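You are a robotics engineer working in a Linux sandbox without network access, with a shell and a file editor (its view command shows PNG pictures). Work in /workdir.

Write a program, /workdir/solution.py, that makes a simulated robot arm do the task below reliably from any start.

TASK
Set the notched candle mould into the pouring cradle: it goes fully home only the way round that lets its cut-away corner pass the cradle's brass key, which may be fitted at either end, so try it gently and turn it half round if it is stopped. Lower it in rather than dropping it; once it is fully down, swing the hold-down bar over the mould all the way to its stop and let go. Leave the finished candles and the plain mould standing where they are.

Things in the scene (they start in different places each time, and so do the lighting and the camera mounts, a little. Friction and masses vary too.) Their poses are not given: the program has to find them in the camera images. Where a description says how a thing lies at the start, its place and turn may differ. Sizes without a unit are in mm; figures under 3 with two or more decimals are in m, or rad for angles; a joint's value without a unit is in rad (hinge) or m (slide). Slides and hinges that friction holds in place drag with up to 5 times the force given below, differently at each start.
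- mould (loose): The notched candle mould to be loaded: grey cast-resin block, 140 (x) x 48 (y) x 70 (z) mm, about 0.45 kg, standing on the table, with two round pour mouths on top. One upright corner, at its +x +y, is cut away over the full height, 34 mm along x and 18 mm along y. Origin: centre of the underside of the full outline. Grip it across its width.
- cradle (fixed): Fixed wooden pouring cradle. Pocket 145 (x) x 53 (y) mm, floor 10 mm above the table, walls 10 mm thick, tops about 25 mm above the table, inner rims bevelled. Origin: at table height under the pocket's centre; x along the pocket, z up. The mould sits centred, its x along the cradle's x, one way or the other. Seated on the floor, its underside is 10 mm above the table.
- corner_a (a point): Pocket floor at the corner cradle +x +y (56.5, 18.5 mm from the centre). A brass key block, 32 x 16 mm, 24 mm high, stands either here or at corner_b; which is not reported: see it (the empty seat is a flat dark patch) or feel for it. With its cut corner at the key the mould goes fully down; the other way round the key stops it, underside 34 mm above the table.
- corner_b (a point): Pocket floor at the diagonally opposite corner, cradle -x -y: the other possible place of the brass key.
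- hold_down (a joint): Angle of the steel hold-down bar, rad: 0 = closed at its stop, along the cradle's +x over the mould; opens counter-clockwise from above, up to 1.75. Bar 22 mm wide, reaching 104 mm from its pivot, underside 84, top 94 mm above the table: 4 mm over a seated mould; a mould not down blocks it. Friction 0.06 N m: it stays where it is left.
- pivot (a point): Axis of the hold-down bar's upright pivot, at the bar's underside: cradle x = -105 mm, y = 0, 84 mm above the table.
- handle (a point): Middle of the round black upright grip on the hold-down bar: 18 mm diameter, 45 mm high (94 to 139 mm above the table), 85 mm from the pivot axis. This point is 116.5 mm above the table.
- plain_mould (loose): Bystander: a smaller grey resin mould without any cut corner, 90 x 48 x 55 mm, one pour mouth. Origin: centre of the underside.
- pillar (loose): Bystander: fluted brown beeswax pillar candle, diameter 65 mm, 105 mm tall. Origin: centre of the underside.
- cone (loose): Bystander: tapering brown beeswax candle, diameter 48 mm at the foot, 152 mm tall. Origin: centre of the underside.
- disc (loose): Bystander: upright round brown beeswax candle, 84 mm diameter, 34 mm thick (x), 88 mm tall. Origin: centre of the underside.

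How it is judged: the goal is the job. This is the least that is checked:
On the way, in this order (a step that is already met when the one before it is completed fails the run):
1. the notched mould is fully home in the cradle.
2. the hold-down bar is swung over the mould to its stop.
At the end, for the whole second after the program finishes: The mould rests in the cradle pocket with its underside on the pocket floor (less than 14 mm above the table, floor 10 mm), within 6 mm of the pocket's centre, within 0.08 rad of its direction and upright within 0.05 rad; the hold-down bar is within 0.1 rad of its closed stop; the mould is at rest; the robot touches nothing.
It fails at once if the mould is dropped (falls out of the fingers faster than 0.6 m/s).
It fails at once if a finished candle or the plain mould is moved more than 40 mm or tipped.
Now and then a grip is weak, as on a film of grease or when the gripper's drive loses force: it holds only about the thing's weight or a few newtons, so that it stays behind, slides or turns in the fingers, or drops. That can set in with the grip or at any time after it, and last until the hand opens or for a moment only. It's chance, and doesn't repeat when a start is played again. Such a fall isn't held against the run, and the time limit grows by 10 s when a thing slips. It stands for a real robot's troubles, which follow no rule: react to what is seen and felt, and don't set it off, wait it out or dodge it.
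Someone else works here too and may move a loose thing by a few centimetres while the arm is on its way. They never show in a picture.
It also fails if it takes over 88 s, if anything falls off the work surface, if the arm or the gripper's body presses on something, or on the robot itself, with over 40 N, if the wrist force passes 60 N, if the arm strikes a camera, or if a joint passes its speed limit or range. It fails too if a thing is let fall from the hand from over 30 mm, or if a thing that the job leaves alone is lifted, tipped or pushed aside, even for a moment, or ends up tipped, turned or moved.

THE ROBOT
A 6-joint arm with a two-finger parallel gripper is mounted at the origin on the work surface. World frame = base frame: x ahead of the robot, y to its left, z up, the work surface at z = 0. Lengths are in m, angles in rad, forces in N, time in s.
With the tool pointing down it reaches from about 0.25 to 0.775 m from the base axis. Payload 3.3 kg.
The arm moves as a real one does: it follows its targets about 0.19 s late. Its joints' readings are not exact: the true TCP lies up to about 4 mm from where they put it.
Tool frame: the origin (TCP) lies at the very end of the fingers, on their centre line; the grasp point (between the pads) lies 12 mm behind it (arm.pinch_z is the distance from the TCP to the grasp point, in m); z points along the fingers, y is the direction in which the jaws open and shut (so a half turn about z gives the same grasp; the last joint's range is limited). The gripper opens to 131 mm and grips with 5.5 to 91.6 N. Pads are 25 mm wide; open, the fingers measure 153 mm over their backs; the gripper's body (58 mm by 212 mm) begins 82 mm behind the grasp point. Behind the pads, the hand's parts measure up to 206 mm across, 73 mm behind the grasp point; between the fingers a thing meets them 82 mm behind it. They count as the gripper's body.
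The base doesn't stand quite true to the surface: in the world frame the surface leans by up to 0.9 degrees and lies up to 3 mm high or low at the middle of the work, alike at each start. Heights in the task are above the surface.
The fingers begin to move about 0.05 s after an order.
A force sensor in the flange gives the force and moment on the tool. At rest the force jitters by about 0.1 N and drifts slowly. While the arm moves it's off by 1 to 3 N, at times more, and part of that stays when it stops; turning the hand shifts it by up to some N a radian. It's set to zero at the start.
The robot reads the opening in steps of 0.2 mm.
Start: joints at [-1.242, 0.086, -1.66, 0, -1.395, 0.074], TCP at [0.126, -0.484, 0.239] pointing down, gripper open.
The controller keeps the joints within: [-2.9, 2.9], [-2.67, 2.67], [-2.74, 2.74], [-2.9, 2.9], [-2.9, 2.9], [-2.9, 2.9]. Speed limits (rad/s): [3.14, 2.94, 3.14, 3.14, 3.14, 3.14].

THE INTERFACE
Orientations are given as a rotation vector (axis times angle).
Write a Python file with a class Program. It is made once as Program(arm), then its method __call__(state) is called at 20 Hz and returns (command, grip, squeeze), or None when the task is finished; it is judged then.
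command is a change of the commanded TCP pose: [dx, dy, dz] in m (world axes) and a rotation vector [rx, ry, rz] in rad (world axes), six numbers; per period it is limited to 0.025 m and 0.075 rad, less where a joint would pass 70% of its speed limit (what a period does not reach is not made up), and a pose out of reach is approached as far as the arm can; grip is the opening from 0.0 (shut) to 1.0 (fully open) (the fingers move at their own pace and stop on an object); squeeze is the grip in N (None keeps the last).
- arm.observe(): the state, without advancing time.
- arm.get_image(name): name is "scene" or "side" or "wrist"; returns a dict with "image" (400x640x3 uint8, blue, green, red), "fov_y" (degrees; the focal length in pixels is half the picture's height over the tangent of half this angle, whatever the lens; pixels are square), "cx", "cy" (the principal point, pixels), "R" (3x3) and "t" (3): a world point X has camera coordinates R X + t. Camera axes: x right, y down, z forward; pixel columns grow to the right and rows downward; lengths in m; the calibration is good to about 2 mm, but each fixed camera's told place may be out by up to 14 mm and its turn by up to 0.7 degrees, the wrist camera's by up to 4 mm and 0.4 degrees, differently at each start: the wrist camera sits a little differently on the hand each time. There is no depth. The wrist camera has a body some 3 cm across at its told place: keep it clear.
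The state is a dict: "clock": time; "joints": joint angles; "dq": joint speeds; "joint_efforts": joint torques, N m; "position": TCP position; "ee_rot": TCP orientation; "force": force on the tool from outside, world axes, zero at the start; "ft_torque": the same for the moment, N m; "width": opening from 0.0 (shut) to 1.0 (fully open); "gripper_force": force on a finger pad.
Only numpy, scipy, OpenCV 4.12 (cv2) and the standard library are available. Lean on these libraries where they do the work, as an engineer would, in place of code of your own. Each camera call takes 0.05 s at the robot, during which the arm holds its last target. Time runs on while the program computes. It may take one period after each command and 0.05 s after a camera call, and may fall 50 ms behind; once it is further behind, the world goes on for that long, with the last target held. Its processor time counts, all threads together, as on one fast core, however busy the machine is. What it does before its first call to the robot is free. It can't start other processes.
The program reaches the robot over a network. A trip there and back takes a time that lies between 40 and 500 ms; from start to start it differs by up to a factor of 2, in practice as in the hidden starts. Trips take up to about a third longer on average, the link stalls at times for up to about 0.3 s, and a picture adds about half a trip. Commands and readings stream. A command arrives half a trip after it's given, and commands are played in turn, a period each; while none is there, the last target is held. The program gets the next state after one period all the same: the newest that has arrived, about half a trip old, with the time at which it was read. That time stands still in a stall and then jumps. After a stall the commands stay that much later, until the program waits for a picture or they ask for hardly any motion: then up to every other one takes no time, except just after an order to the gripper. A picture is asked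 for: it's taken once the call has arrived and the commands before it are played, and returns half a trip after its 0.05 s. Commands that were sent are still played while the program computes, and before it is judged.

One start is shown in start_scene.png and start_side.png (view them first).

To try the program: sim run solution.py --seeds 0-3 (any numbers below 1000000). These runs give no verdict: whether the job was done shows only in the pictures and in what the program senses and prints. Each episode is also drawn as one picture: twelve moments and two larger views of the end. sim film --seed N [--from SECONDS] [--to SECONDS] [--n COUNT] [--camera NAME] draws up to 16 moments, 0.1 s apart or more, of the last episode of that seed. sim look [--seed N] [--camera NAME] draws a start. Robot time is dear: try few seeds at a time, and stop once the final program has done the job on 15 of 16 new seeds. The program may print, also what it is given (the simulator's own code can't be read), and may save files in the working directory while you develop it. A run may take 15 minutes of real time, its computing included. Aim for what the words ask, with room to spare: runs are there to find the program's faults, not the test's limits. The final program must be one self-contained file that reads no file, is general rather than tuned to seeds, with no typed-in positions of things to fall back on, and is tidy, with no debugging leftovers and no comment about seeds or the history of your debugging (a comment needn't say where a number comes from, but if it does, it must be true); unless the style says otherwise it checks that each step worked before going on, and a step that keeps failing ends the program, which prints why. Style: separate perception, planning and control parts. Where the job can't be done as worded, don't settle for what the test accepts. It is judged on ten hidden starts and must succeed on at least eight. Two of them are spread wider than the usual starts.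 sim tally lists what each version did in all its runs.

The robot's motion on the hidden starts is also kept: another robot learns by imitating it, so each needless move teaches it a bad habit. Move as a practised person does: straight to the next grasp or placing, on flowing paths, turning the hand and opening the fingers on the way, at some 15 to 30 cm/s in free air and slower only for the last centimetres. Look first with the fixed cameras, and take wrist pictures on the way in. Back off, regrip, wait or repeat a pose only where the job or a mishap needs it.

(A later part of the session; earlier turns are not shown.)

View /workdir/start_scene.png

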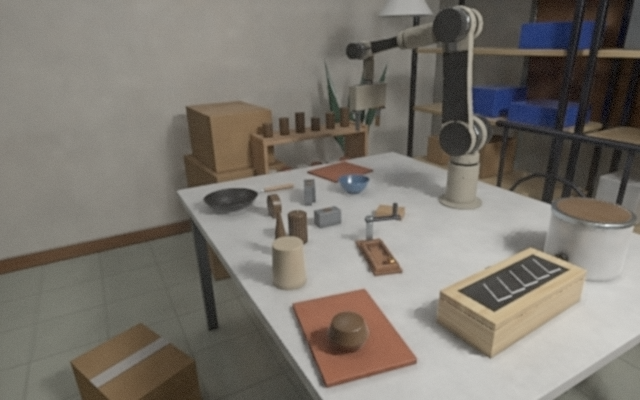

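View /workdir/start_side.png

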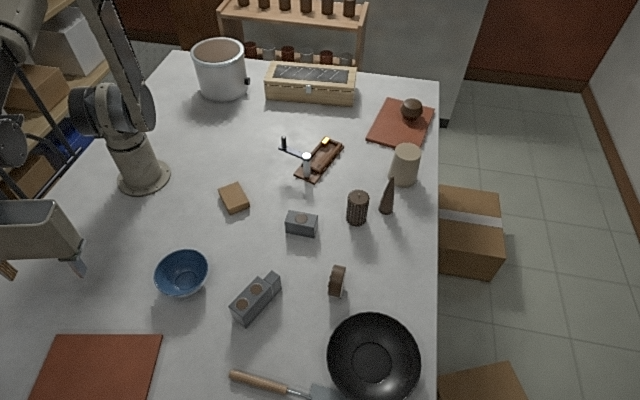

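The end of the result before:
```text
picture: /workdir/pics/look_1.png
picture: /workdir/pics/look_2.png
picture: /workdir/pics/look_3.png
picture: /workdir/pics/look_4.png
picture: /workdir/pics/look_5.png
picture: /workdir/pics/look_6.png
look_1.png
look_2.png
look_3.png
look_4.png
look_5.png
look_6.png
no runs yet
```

```bash
cd /workdir; python3 -c "
import cv2,numpy as np
ims=[cv2.imread(f'pics/look_{i}.png') for i in range(1,7)]
print([i.shape for i in ims])
ims=[cv2.resize(i,(640,400)) for i in ims]
cv2.imwrite('/tmp/a.png',np.vstack([np.hstack(ims[0:2]),np.hstack(ims[2:4]),np.hstack(ims[4:6])]))"
```

View /tmp/a.png

```text
[(400, 640, 3), (400, 640, 3), (400, 640, 3), (400, 640, 3), (400, 640, 3), (400, 640, 3)]
```

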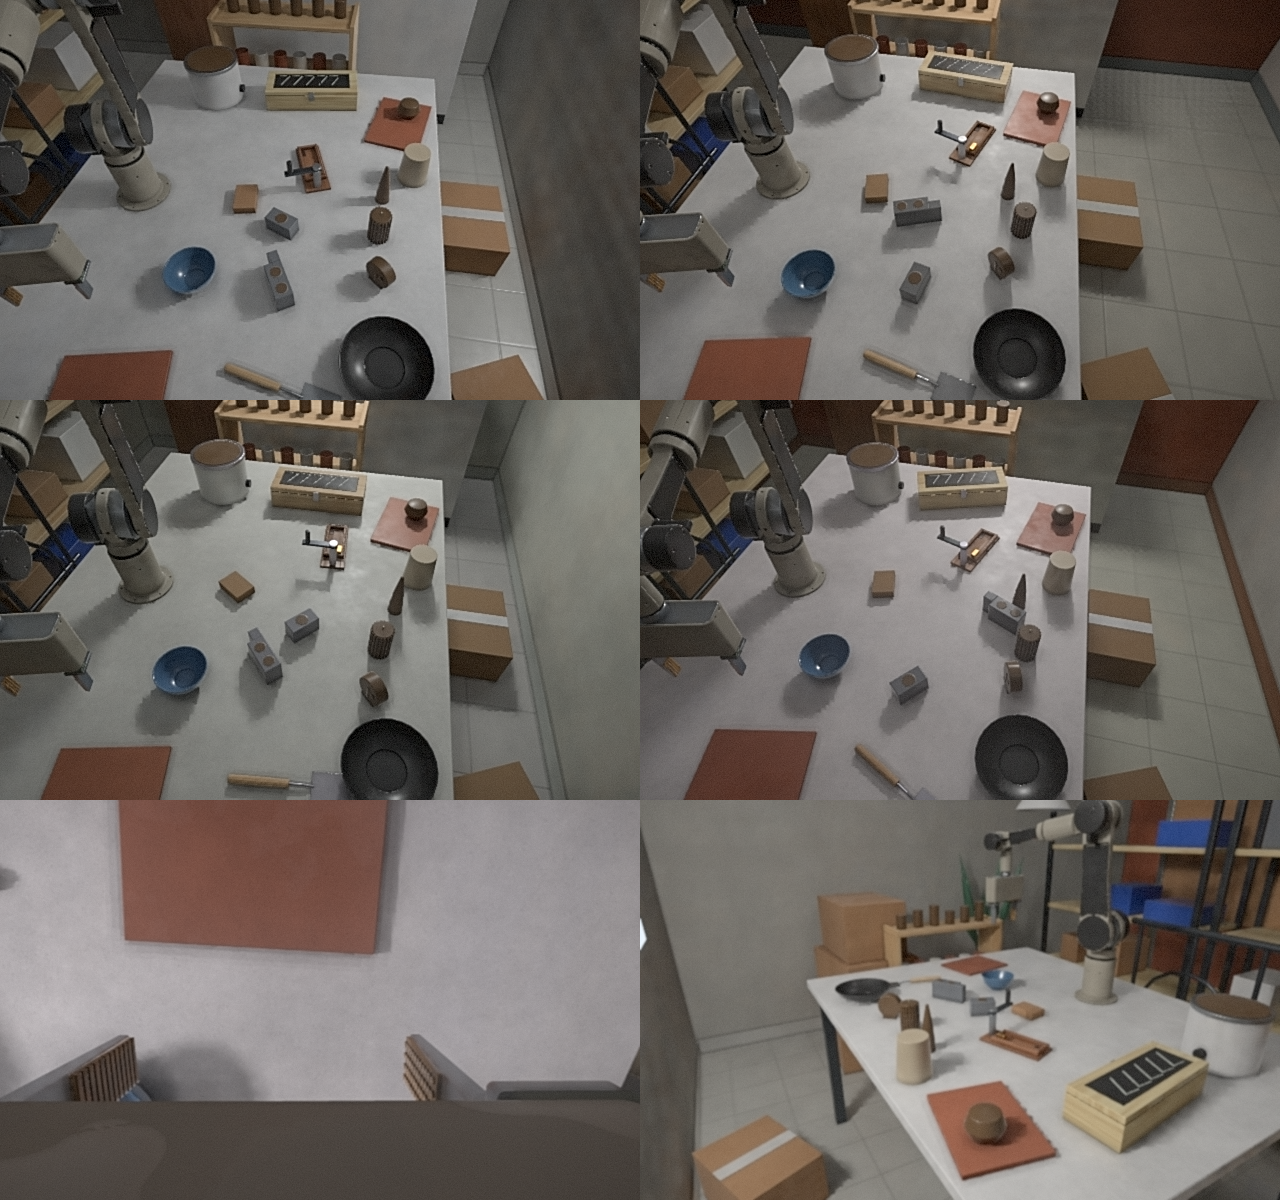

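```bash
cd /workdir; mkdir -p data dev; cat > dev/probe.py <<'E'
import numpy as np, pickle, time, os
class Program:
    def __init__(s, arm):
        s.arm=arm; s.n=0
        print([a for a in dir(arm) if not a.startswith('_')], arm.pinch_z)
    def __call__(s, st):
        d={'st':st}
        for n in ('side','scene','wrist'):
            d[n]=s.arm.get_image(n)
            print(n, s.arm.observe()['clock'])
        k=len([f for f in os.listdir('/workdir/data') if f.startswith('p')])
        pickle.dump(d,open(f'/workdir/data/p{k}.pkl','wb'))
        if k==0:
            print(st)
            for n in ('side','scene','wrist'): print(n,{a:b for a,b in d[n].items() if a!='image'})
        return None
E
sim run dev/probe.py --seeds 0-3; ls data
```

```text
seed 0: ran (1.9 s)
  peaks (forces smoothed over 0.04 s; joint_speed as a share of its limit): {'wrist_N': 0.02, 'joint_speed': 0.0}
  printed:
    ['PlanningError', 'get_image', 'observe', 'pinch_z'] 0.0115
    side 0.15
    scene 0.35
    wrist 0.55
seed 1: ran (1.86 s)
  peaks (forces smoothed over 0.04 s; joint_speed as a share of its limit): {'wrist_N': 0.02, 'joint_speed': 0.0}
  printed:
    ['PlanningError', 'get_image', 'observe', 'pinch_z'] 0.0115
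    side 0.1417
    scene 0.3333
    wrist 0.5167
seed 2: ran (1.82 s)
  peaks (forces smoothed over 0.04 s; joint_speed as a share of its limit): {'wrist_N': 0.02, 'joint_speed': 0.0}
  printed:
    ['PlanningError', 'get_image', 'observe', 'pinch_z'] 0.0115
    side 0.1333
    scene 0.3083
    wrist 0.4833
    {'clock': 0.0, 'joints': array([-1.24198200e+00,  8.65006366e-02, -1.66078162e+00,  1.15931518e-04,
           -1.39521060e+00,  7.40134929e-02]), 'dq': array([-0.00023858, -0.00045045,  0.00026622,  0.00056431, -0.0002596 ,
           -0.00074707]), 'joint_efforts': array([-7.76924666e-02, -2.85075175e+01,  2.30699255e+01, -1.01281667e+00,
            1.24908307e-02, -2.40858785e-02]), 'position': array([ 0.12600028, -0.48361708,  0.23807494]), 'ee_rot': array([-2.48519779e+00,  1.92085363e+00,  1.08063780e-03]), 'force': array([0., 0., 0.]), 'ft_torque': array([-0.0001735 ,  0.00164192,  0.00123816]), 'gripper_force': 0.0, 'width': 0.9998856533008081}
    side {'fov_y': 54.312273937238444, 'cx': 321.76342448576605, 'cy': 198.7195940745727, 'R': array([[ 0.98551292,  0.16850584,  0.01923691],
           [ 0.14320334, -0.76598447, -0.62670614],
           [-0.09086847,  0.62038179, -0.7790182 ]]), 't': array([-0.61552605, -0.06415619,  1.30451135])}
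    scene {'fov_y': 51.25632755543756, 'cx': 326.5002835874297, 'cy': 202.39964341583948, 'R': array([[-0.86478944,  0.50160886, -0.02297331],
           [ 0.21154413,  0.32245229, -0.9226449 ],
           [-0.45539906, -0.80275343, -0.38496574]]), 't': array([ 0.54581878, -0.0542866 ,  1.72292614])}
    wrist {'fov_y': 54.18712756878123, 'cx': 312.8533728135048, 'cy': 205.71014461216413, 'R': array([[-9.67741853e-01, -2.51943752e-01, -2.28375491e-04],
           [-2.45834813e-01,  9.44077610e-01,  2.19733273e-01],
           [-5.51448212e-02,  2.12701228e-01, -9.75559960e-01]]), 't': array([-0.01823315,  0.45904039,  0.53621684])}
seed 3: ran (1.95 s)
  peaks (forces smoothed over 0.04 s; joint_speed as a share of its limit): {'wrist_N': 0.02, 'joint_speed': 0.0}
  printed:
    ['PlanningError', 'get_image', 'observe', 'pinch_z'] 0.0115
    side 0.1667
    scene 0.3833
    wrist 0.6
4 run
p0.pkl
p1.pkl
p2.pkl
p3.pkl
```

```bash
cd /workdir; cat > dev/c.py <<'E'
import pickle,numpy as np,cv2
from scipy.spatial.transform import Rotation as Ro
np.set_printoptions(precision=4,suppress=True,linewidth=150)
for k in range(4):
    d=pickle.load(open(f'data/p{k}.pkl','rb'))
    st=d['st']; Rt=Ro.from_rotvec(st['ee_rot']).as_matrix()
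    for n in ('side','scene','wrist'):
        c=d[n]; C=-c['R'].T@c['t']; print(k,n,C,c['fov_y'],c['cx'],c['cy'])
    print(Rt.T@(C-st['position'])); print(Rt.T@c['R'].T); print(Rt, st['position'])
ims=[]
for k in range(4):
    d=pickle.load(open(f'data/p{k}.pkl','rb'))
    ims.append(cv2.resize(d['side']['image'][100:340,200:440],None,fx=3,fy=3,interpolation=cv2.INTER_CUBIC))
cv2.imwrite('/tmp/a.png',np.vstack([np.hstack(ims[:2]),np.hstack(ims[2:])]))
E
python3 dev/c.py; ls pics
```

View /tmp/a.png

```text
0 side [ 0.7343 -0.7547  0.9879] 54.312273937238444 321.76342448576605 198.7195940745727
0 scene [1.2681 1.1268 0.6257] 51.25632755543756 326.5002835874297 202.39964341583948
0 wrist [ 0.1248 -0.552   0.4222] 54.18712756878123 312.8533728135048 205.71014461216413
[ 0.0657  0.0184 -0.1842]
[[-0.0001 -0.9758 -0.2188]
 [ 1.     -0.0001 -0.0002]
 [ 0.0002 -0.2188  0.9758]]
[[ 0.252  -0.9677 -0.0002]
 [-0.9677 -0.252   0.0009]
 [-0.0009 -0.     -1.    ]] [ 0.126  -0.4836  0.2381]
1 side [ 0.7155 -0.7454  0.9538] 54.312273937238444 321.76342448576605 198.7195940745727
1 scene [1.2699 1.1132 0.6275] 51.25632755543756 326.5002835874297 202.39964341583948
1 wrist [ 0.1248 -0.552   0.4222] 54.18712756878123 312.8533728135048 205.71014461216413
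[ 0.0657  0.0184 -0.1842]
[[-0.0001 -0.9758 -0.2189]
 [ 1.     -0.0001 -0.0002]
 [ 0.0002 -0.2189  0.9758]]
[[ 0.252  -0.9677 -0.0002]
 [-0.9677 -0.252   0.0009]
 [-0.0009 -0.     -1.    ]] [ 0.126  -0.4836  0.2381]
2 side [ 0.7359 -0.7635  0.9647] 54.312273937238444 321.76342448576605 198.7195940745727
2 scene [1.2577 1.0952 0.6017] 51.25632755543756 326.5002835874297 202.39964341583948
2 wrist [ 0.1248 -0.552   0.4222] 54.18712756878123 312.8533728135048 205.71014461216413
[ 0.0657  0.0184 -0.1842]
[[-0.0001 -0.9758 -0.2189]
 [ 1.     -0.     -0.0002]
 [ 0.0002 -0.2189  0.9758]]
[[ 0.252  -0.9677 -0.0002]
 [-0.9677 -0.252   0.0009]
 [-0.0009 -0.     -1.    ]] [ 0.126  -0.4836  0.2381]
3 side [ 0.7362 -0.7769  0.9492] 54.312273937238444 321.76342448576605 198.7195940745727
3 scene [1.2513 1.1141 0.6478] 51.25632755543756 326.5002835874297 202.39964341583948
3 wrist [ 0.1248 -0.552   0.4222] 54.18712756878123 312.8533728135048 205.71014461216413
[ 0.0657  0.0184 -0.1842]
[[-0.0001 -0.9758 -0.2189]
 [ 1.     -0.0001 -0.0002]
 [ 0.0002 -0.2189  0.9758]]
[[ 0.252  -0.9677 -0.0002]
 [-0.9677 -0.252   0.0009]
 [-0.0009 -0.0001 -1.    ]] [ 0.126  -0.4836  0.2381]
look_1.png
look_2.png
look_3.png
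look_4.png
look_5.png
look_6.png
```

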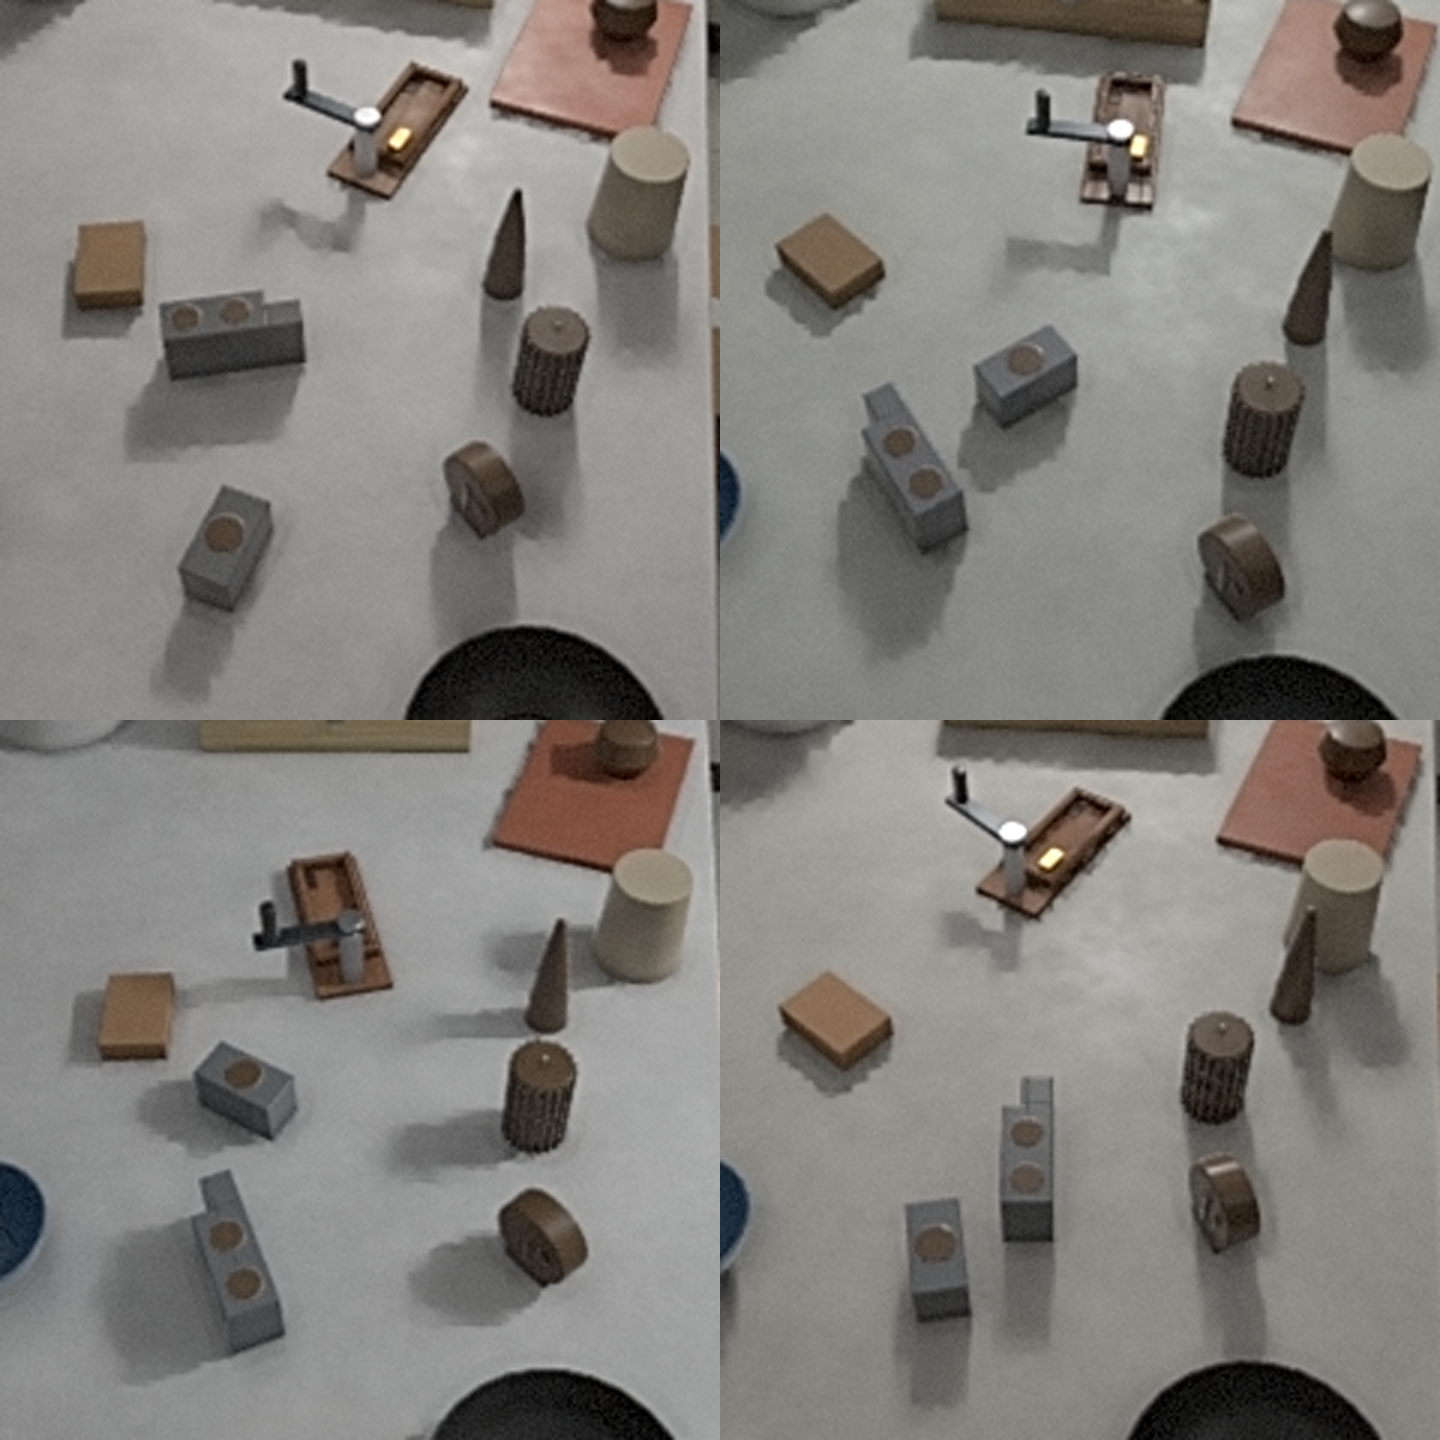

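```bash
cd /workdir; mkdir -p looks; time (for s in $(seq 10 33); do p=$(sim look --seed $s --camera side | awk '{print $2}'); mv $p looks/side_$s.png; done); python3 -c "
import cv2,numpy as np
for b in range(2):
  ims=[cv2.resize(cv2.imread(f'looks/side_{i}.png')[100:360,170:450],None,fx=1.6,fy=1.6,interpolation=cv2.INTER_CUBIC) for i in range(10+12*b,22+12*b)]
  cv2.imwrite(f'/tmp/a{b}.png',np.vstack([np.hstack(ims[4*k:4*k+4]) for k in range(3)]))"
```

View /tmp/a0.png

View /tmp/a1.png

```text

real	0m26.997s
user	0m0.597s
sys	0m0.126s
```

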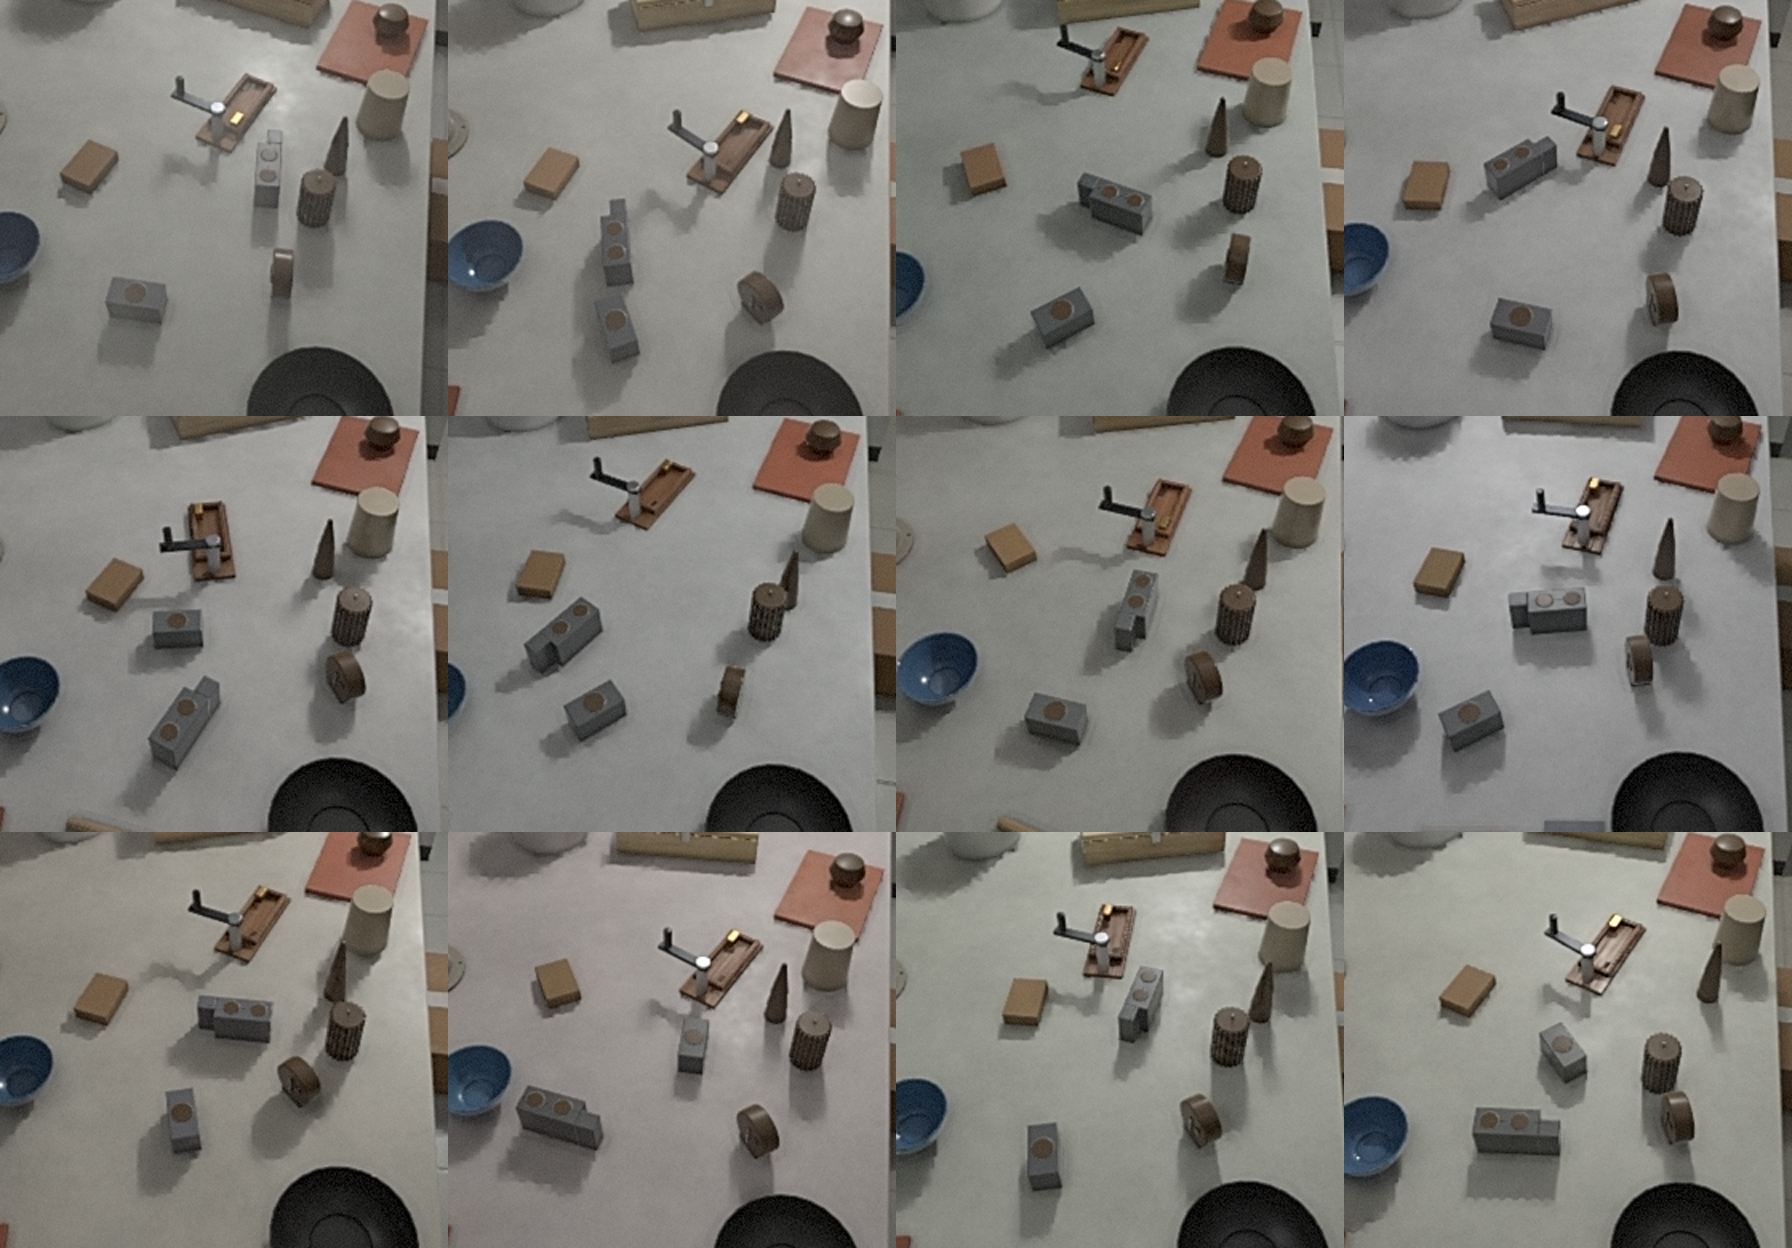

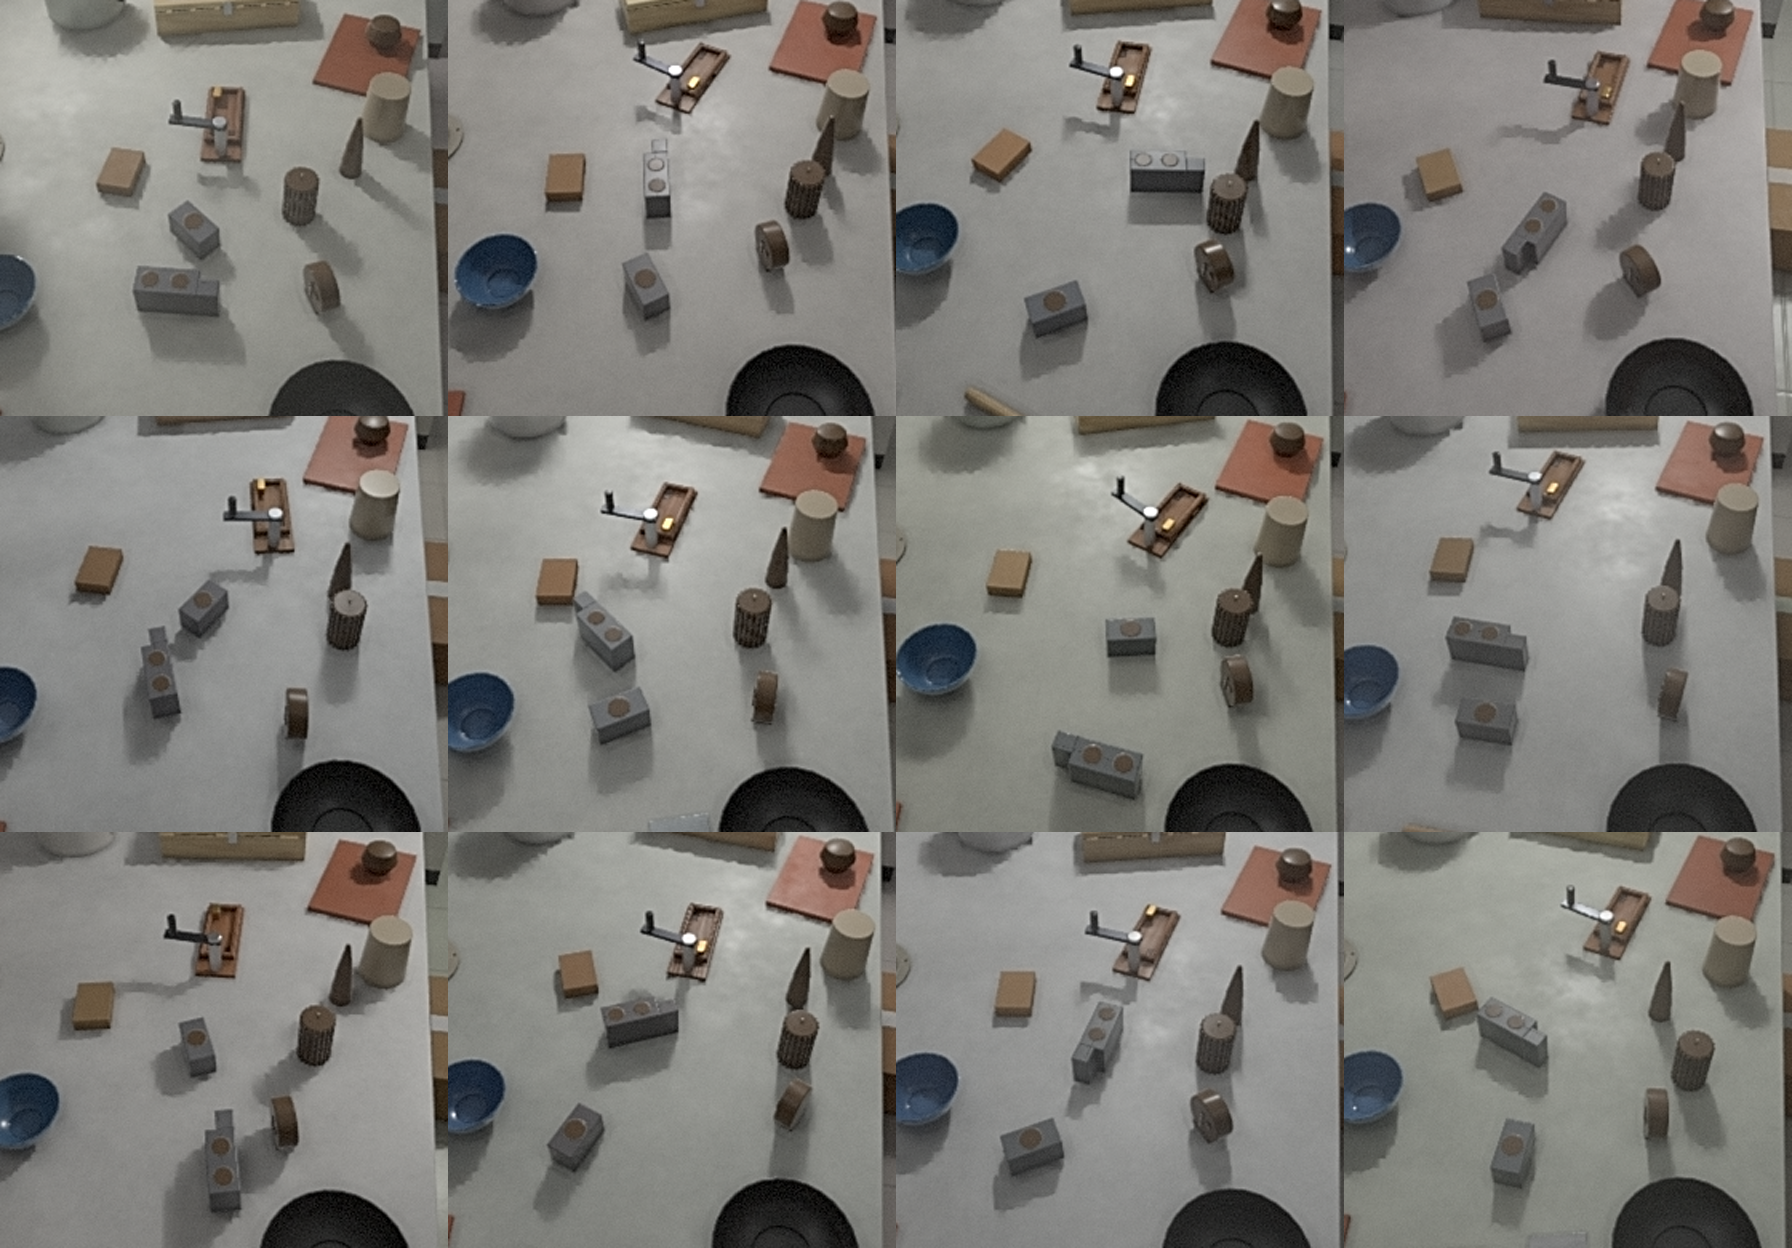

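```bash
cd /workdir; cat > dev/dist.py <<'E'
import cv2,numpy as np,pickle
from scipy.ndimage import map_coordinates as mc
def bow(im,p,q,w=8):
    g=cv2.GaussianBlur(im.astype(np.float32).mean(2),(0,0),1)
    p=np.array(p,float);q=np.array(q,float);d=(q-p)/np.linalg.norm(q-p);n=np.array([-d[1],d[0]])
    s=np.linspace(0,1,60);o=np.arange(-w,w,.1)
    P=p+s[:,None,None]*(q-p)+o[None,:,None]*n
    v=mc(g,[P[...,1],P[...,0]],order=3);e=o[np.abs(np.gradient(v,axis=1)).argmax(1)]
    k=np.ones(60,bool)
    for _ in range(5):
        c=np.polyfit(s[k]*2-1,e[k],2);r=e-np.polyval(c,s*2-1);k=abs(r)<max(.4,2*np.median(abs(r)))
    print(c,np.std(r[k]),k.sum())
im=cv2.imread('start_side.png');bow(im,(439,85),(437,395))
im=cv2.imread('start_scene.png');bow(im,(180,195),(310,395))
im=cv2.imread('pics/look_5.png');bow(im,(10,303),(630,303),5);bow(im,(128,140),(372,152),5)
a=cv2.resize(cv2.imread('start_scene.png')[20:150,310:440],None,fx=6,fy=6,interpolation=cv2.INTER_CUBIC)
b=cv2.resize(cv2.imread('start_side.png')[170:300,0:130],None,fx=6,fy=6,interpolation=cv2.INTER_CUBIC)
c=cv2.resize(cv2.imread('start_scene.png')[160:290,250:420],(1020,780),interpolation=cv2.INTER_CUBIC)
d=cv2.resize(cv2.imread('start_side.png')[115:205,265:355],(540,540),interpolation=cv2.INTER_CUBIC)
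d=np.vstack([d,np.zeros((240,540,3),np.uint8)])
cv2.imwrite('/tmp/a.png',np.vstack([np.hstack([a,b]),np.hstack([c,d])]))
E
python3 dev/dist.py
```

View /tmp/a.png

```text
[-0.08125225  0.29155058  0.8120423 ] 0.18621118435258183 59
[ 0.07828985 -4.00182887 -3.49054939] 0.0742730189531448 59
[-0.42404148 -0.75917506 -2.55008167] 0.13559024370617526 47
[-0.24135443  0.98892208  1.34448584] 0.12150118761140953 58
```

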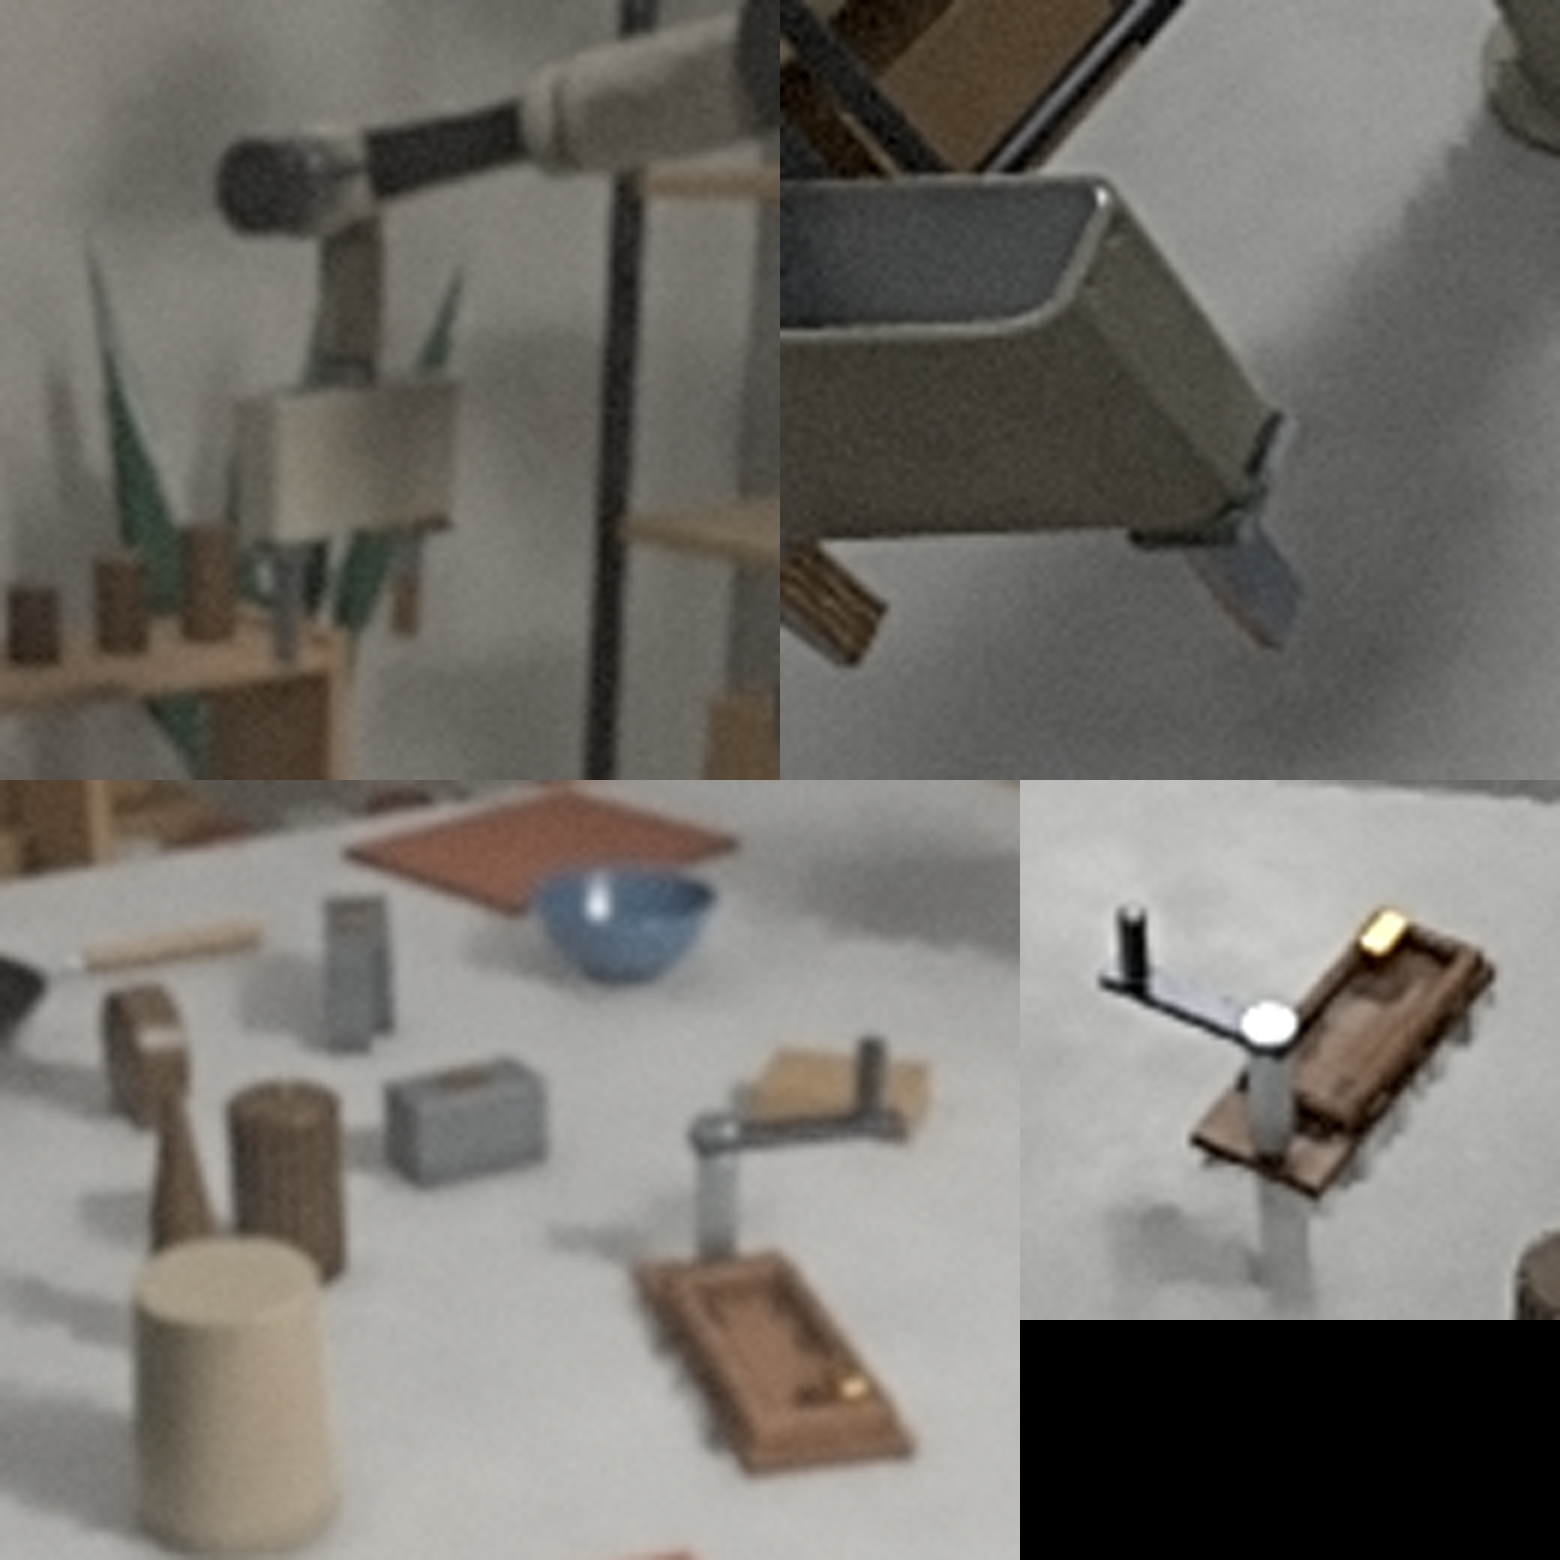

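```bash
cd /workdir; cat > dev/u.py <<'E'
import pickle,numpy as np,cv2
from scipy.spatial.transform import Rotation as Ro
np.set_printoptions(precision=4,suppress=True,linewidth=150)
def K(c):
    f=200/np.tan(np.radians(c['fov_y'])/2); return np.array([[f,0,c['cx']],[0,f,c['cy']],[0,0,1]])
def back(c,uv,z):
    C=-c['R'].T@c['t']; d=c['R'].T@np.linalg.inv(K(c))@np.r_[uv,1]; return C+d*(z-C[2])/d[2]
def proj(c,X):
    p=(np.asarray(X)@c['R'].T+c['t'])@K(c).T; return p[...,:2]/p[...,2:]
E
cat > /tmp/t.py <<'E'
import sys; sys.path.insert(0,'dev')
from u import *
for k,pts in {2:[((323,858-720),.025),((348,922-720),.096),((268,905-720),.139),((226,1235-720),.07),((243,1283-720),.07),((562,920-720),.152)],0:[((440,75),.025),((367,117),.096),((300,62),.139),((186,318),.07),((235,311),.07),((517,190),.152)]}.items():
    c=pickle.load(open(f'data/p{k}.pkl','rb'))['side']
    for (u,v),z in pts: print(k,back(c,(200+u/3-.33,100+v/3-.33),z))
E
python3 /tmp/t.py
```

```text
2 [0.5116 0.2597 0.025 ]
2 [0.5717 0.088  0.096 ]
2 [0.4959 0.0591 0.139 ]
2 [ 0.5228 -0.278   0.07  ]
2 [ 0.5474 -0.3208  0.07  ]
2 [0.7889 0.0634 0.152 ]
0 [0.6526 0.3802 0.025 ]
0 [0.5876 0.2103 0.096 ]
0 [0.5066 0.2378 0.139 ]
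0 [ 0.4564 -0.0826  0.07  ]
0 [ 0.5018 -0.0652  0.07  ]
0 [0.7611 0.0732 0.152 ]
```

```bash
cd /workdir; cat > dev/survey.py <<'E'
import numpy as np, pickle
from scipy.spatial.transform import Rotation as Ro
def down(y): return Ro.from_euler('z',y)*Ro.from_euler('x',np.pi)
class Program:
    def __init__(s, arm):
        s.arm=arm; s.g=None; s.log=[]; s.pics=[]; s.grip=1.; s.sq=30
    def move(s,p,yaw,T):
        p0,y0=s.p.copy(),s.yaw; n=int(T*20)
        for i in range(1,n+1):
            u=i/n; u=u*u*(3-2*u)
            yield from s.step(p0+(np.array(p)-p0)*u,y0+(yaw-y0)*u)
    def step(s,p,yaw):
        R=down(yaw); c=np.r_[p-s.p,(R*s.R.inv()).as_rotvec()]; s.p=p; s.yaw=yaw; s.R=R
        yield c,s.grip,s.sq
    def wait(s,T):
        for i in range(int(T*20)): yield from s.step(s.p,s.yaw)
    def pic(s,tag,names=('wrist',)):
        for n in names:
            c=s.arm.get_image(n); c['tag']=tag; c['name']=n; c['st']=s.arm.observe(); c['cmd']=(s.p,s.yaw); s.pics.append(c)
    def run(s):
        s.p=s.st['position'].copy(); s.R=Ro.from_rotvec(s.st['ee_rot']); m=s.R.as_matrix(); s.yaw=np.arctan2(m[1,0],m[0,0])
        s.pic('start',('side','scene'))
        r=np.radians; my=r(-60); cy=r(109-180); M=np.array([.527,-.285,0]); C=np.array([.537,.187,0]); e=lambda a:np.array([np.cos(a),np.sin(a),0]); z=np.array([0,0,1.])
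        yield from s.move(M+.2*z,my,2); s.pic('m_moving'); yield from s.wait(.5); s.pic('m_high')
        for k,(dx,dy,h) in enumerate([(-.02,.1,.2),(-.03,0,.17),(-.08,-.1,.17),(.05,0,.17)]):
            yield from s.move(C+dx*e(cy)+dy*e(cy+np.pi/2)+h*z,cy,2 if k==0 else .9); yield from s.wait(.5); s.pic(f'c{k}')
        yield from s.move(M+.18*z,my,2); yield from s.move(M+.1*z,my,.6); yield from s.wait(.4); s.pic('m_low')
        yield from s.move(M+.048*z,my,.7); yield from s.wait(.3); s.pic('m_open')
        s.grip=0; yield from s.wait(1.5); s.pic('m_grip')
        yield from s.move(M+.17*z,my,.9); yield from s.wait(.6); s.pic('m_up')
        yield from s.move(C+.17*z,cy,2); yield from s.wait(.5); s.pic('held_c',('wrist','side','scene'))
        yield from s.move(C+.1*z,cy,.7); yield from s.wait(.5); s.pic('held_low',('wrist','side','scene'))
        f0=s.st['force'].copy()
        while s.st['force'][2]-f0[2]<6 and s.p[2]>.05: yield from s.step(s.p-.0007*z,s.yaw)
        yield from s.wait(.8); s.pic('touch')
        s.grip=.6; yield from s.wait(.8); s.pic('open')
    def __call__(s, st):
        s.st=st
        if s.g is None: s.g=s.run()
        c=next(s.g,None); s.log.append(dict(st,cmd=s.p.copy(),yaw=s.yaw,grip=s.grip))
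        if c is None: pickle.dump((s.log,s.pics),open('/workdir/data/survey.pkl','wb'))
        return c
E
sim run dev/survey.py --seeds 1; cat > /tmp/t.py <<'E'
import sys; sys.path.insert(0,'dev')
from u import *
log,pics=pickle.load(open('data/survey.pkl','rb'))
w=[p for p in pics if p['name']=='wrist']
ims=[cv2.putText(p['image'].copy(),p['tag'],(5,390),0,.8,(0,255,255)) for p in w]
while len(ims)%3: ims.append(ims[0]*0)
cv2.imwrite('/tmp/a.png',np.vstack([np.hstack(ims[i:i+3]) for i in range(0,len(ims),3)]))
E
python3 /tmp/t.py
```

View /tmp/a.png

```text
seed 1: ran (28.11 s)
  peaks (forces smoothed over 0.04 s; joint_speed as a share of its limit): {'wrist_N': 17.07, 'joint_speed': 0.26}
seed 1 drawn, picture: /workdir/pics/film_5_1.png
1 run
```

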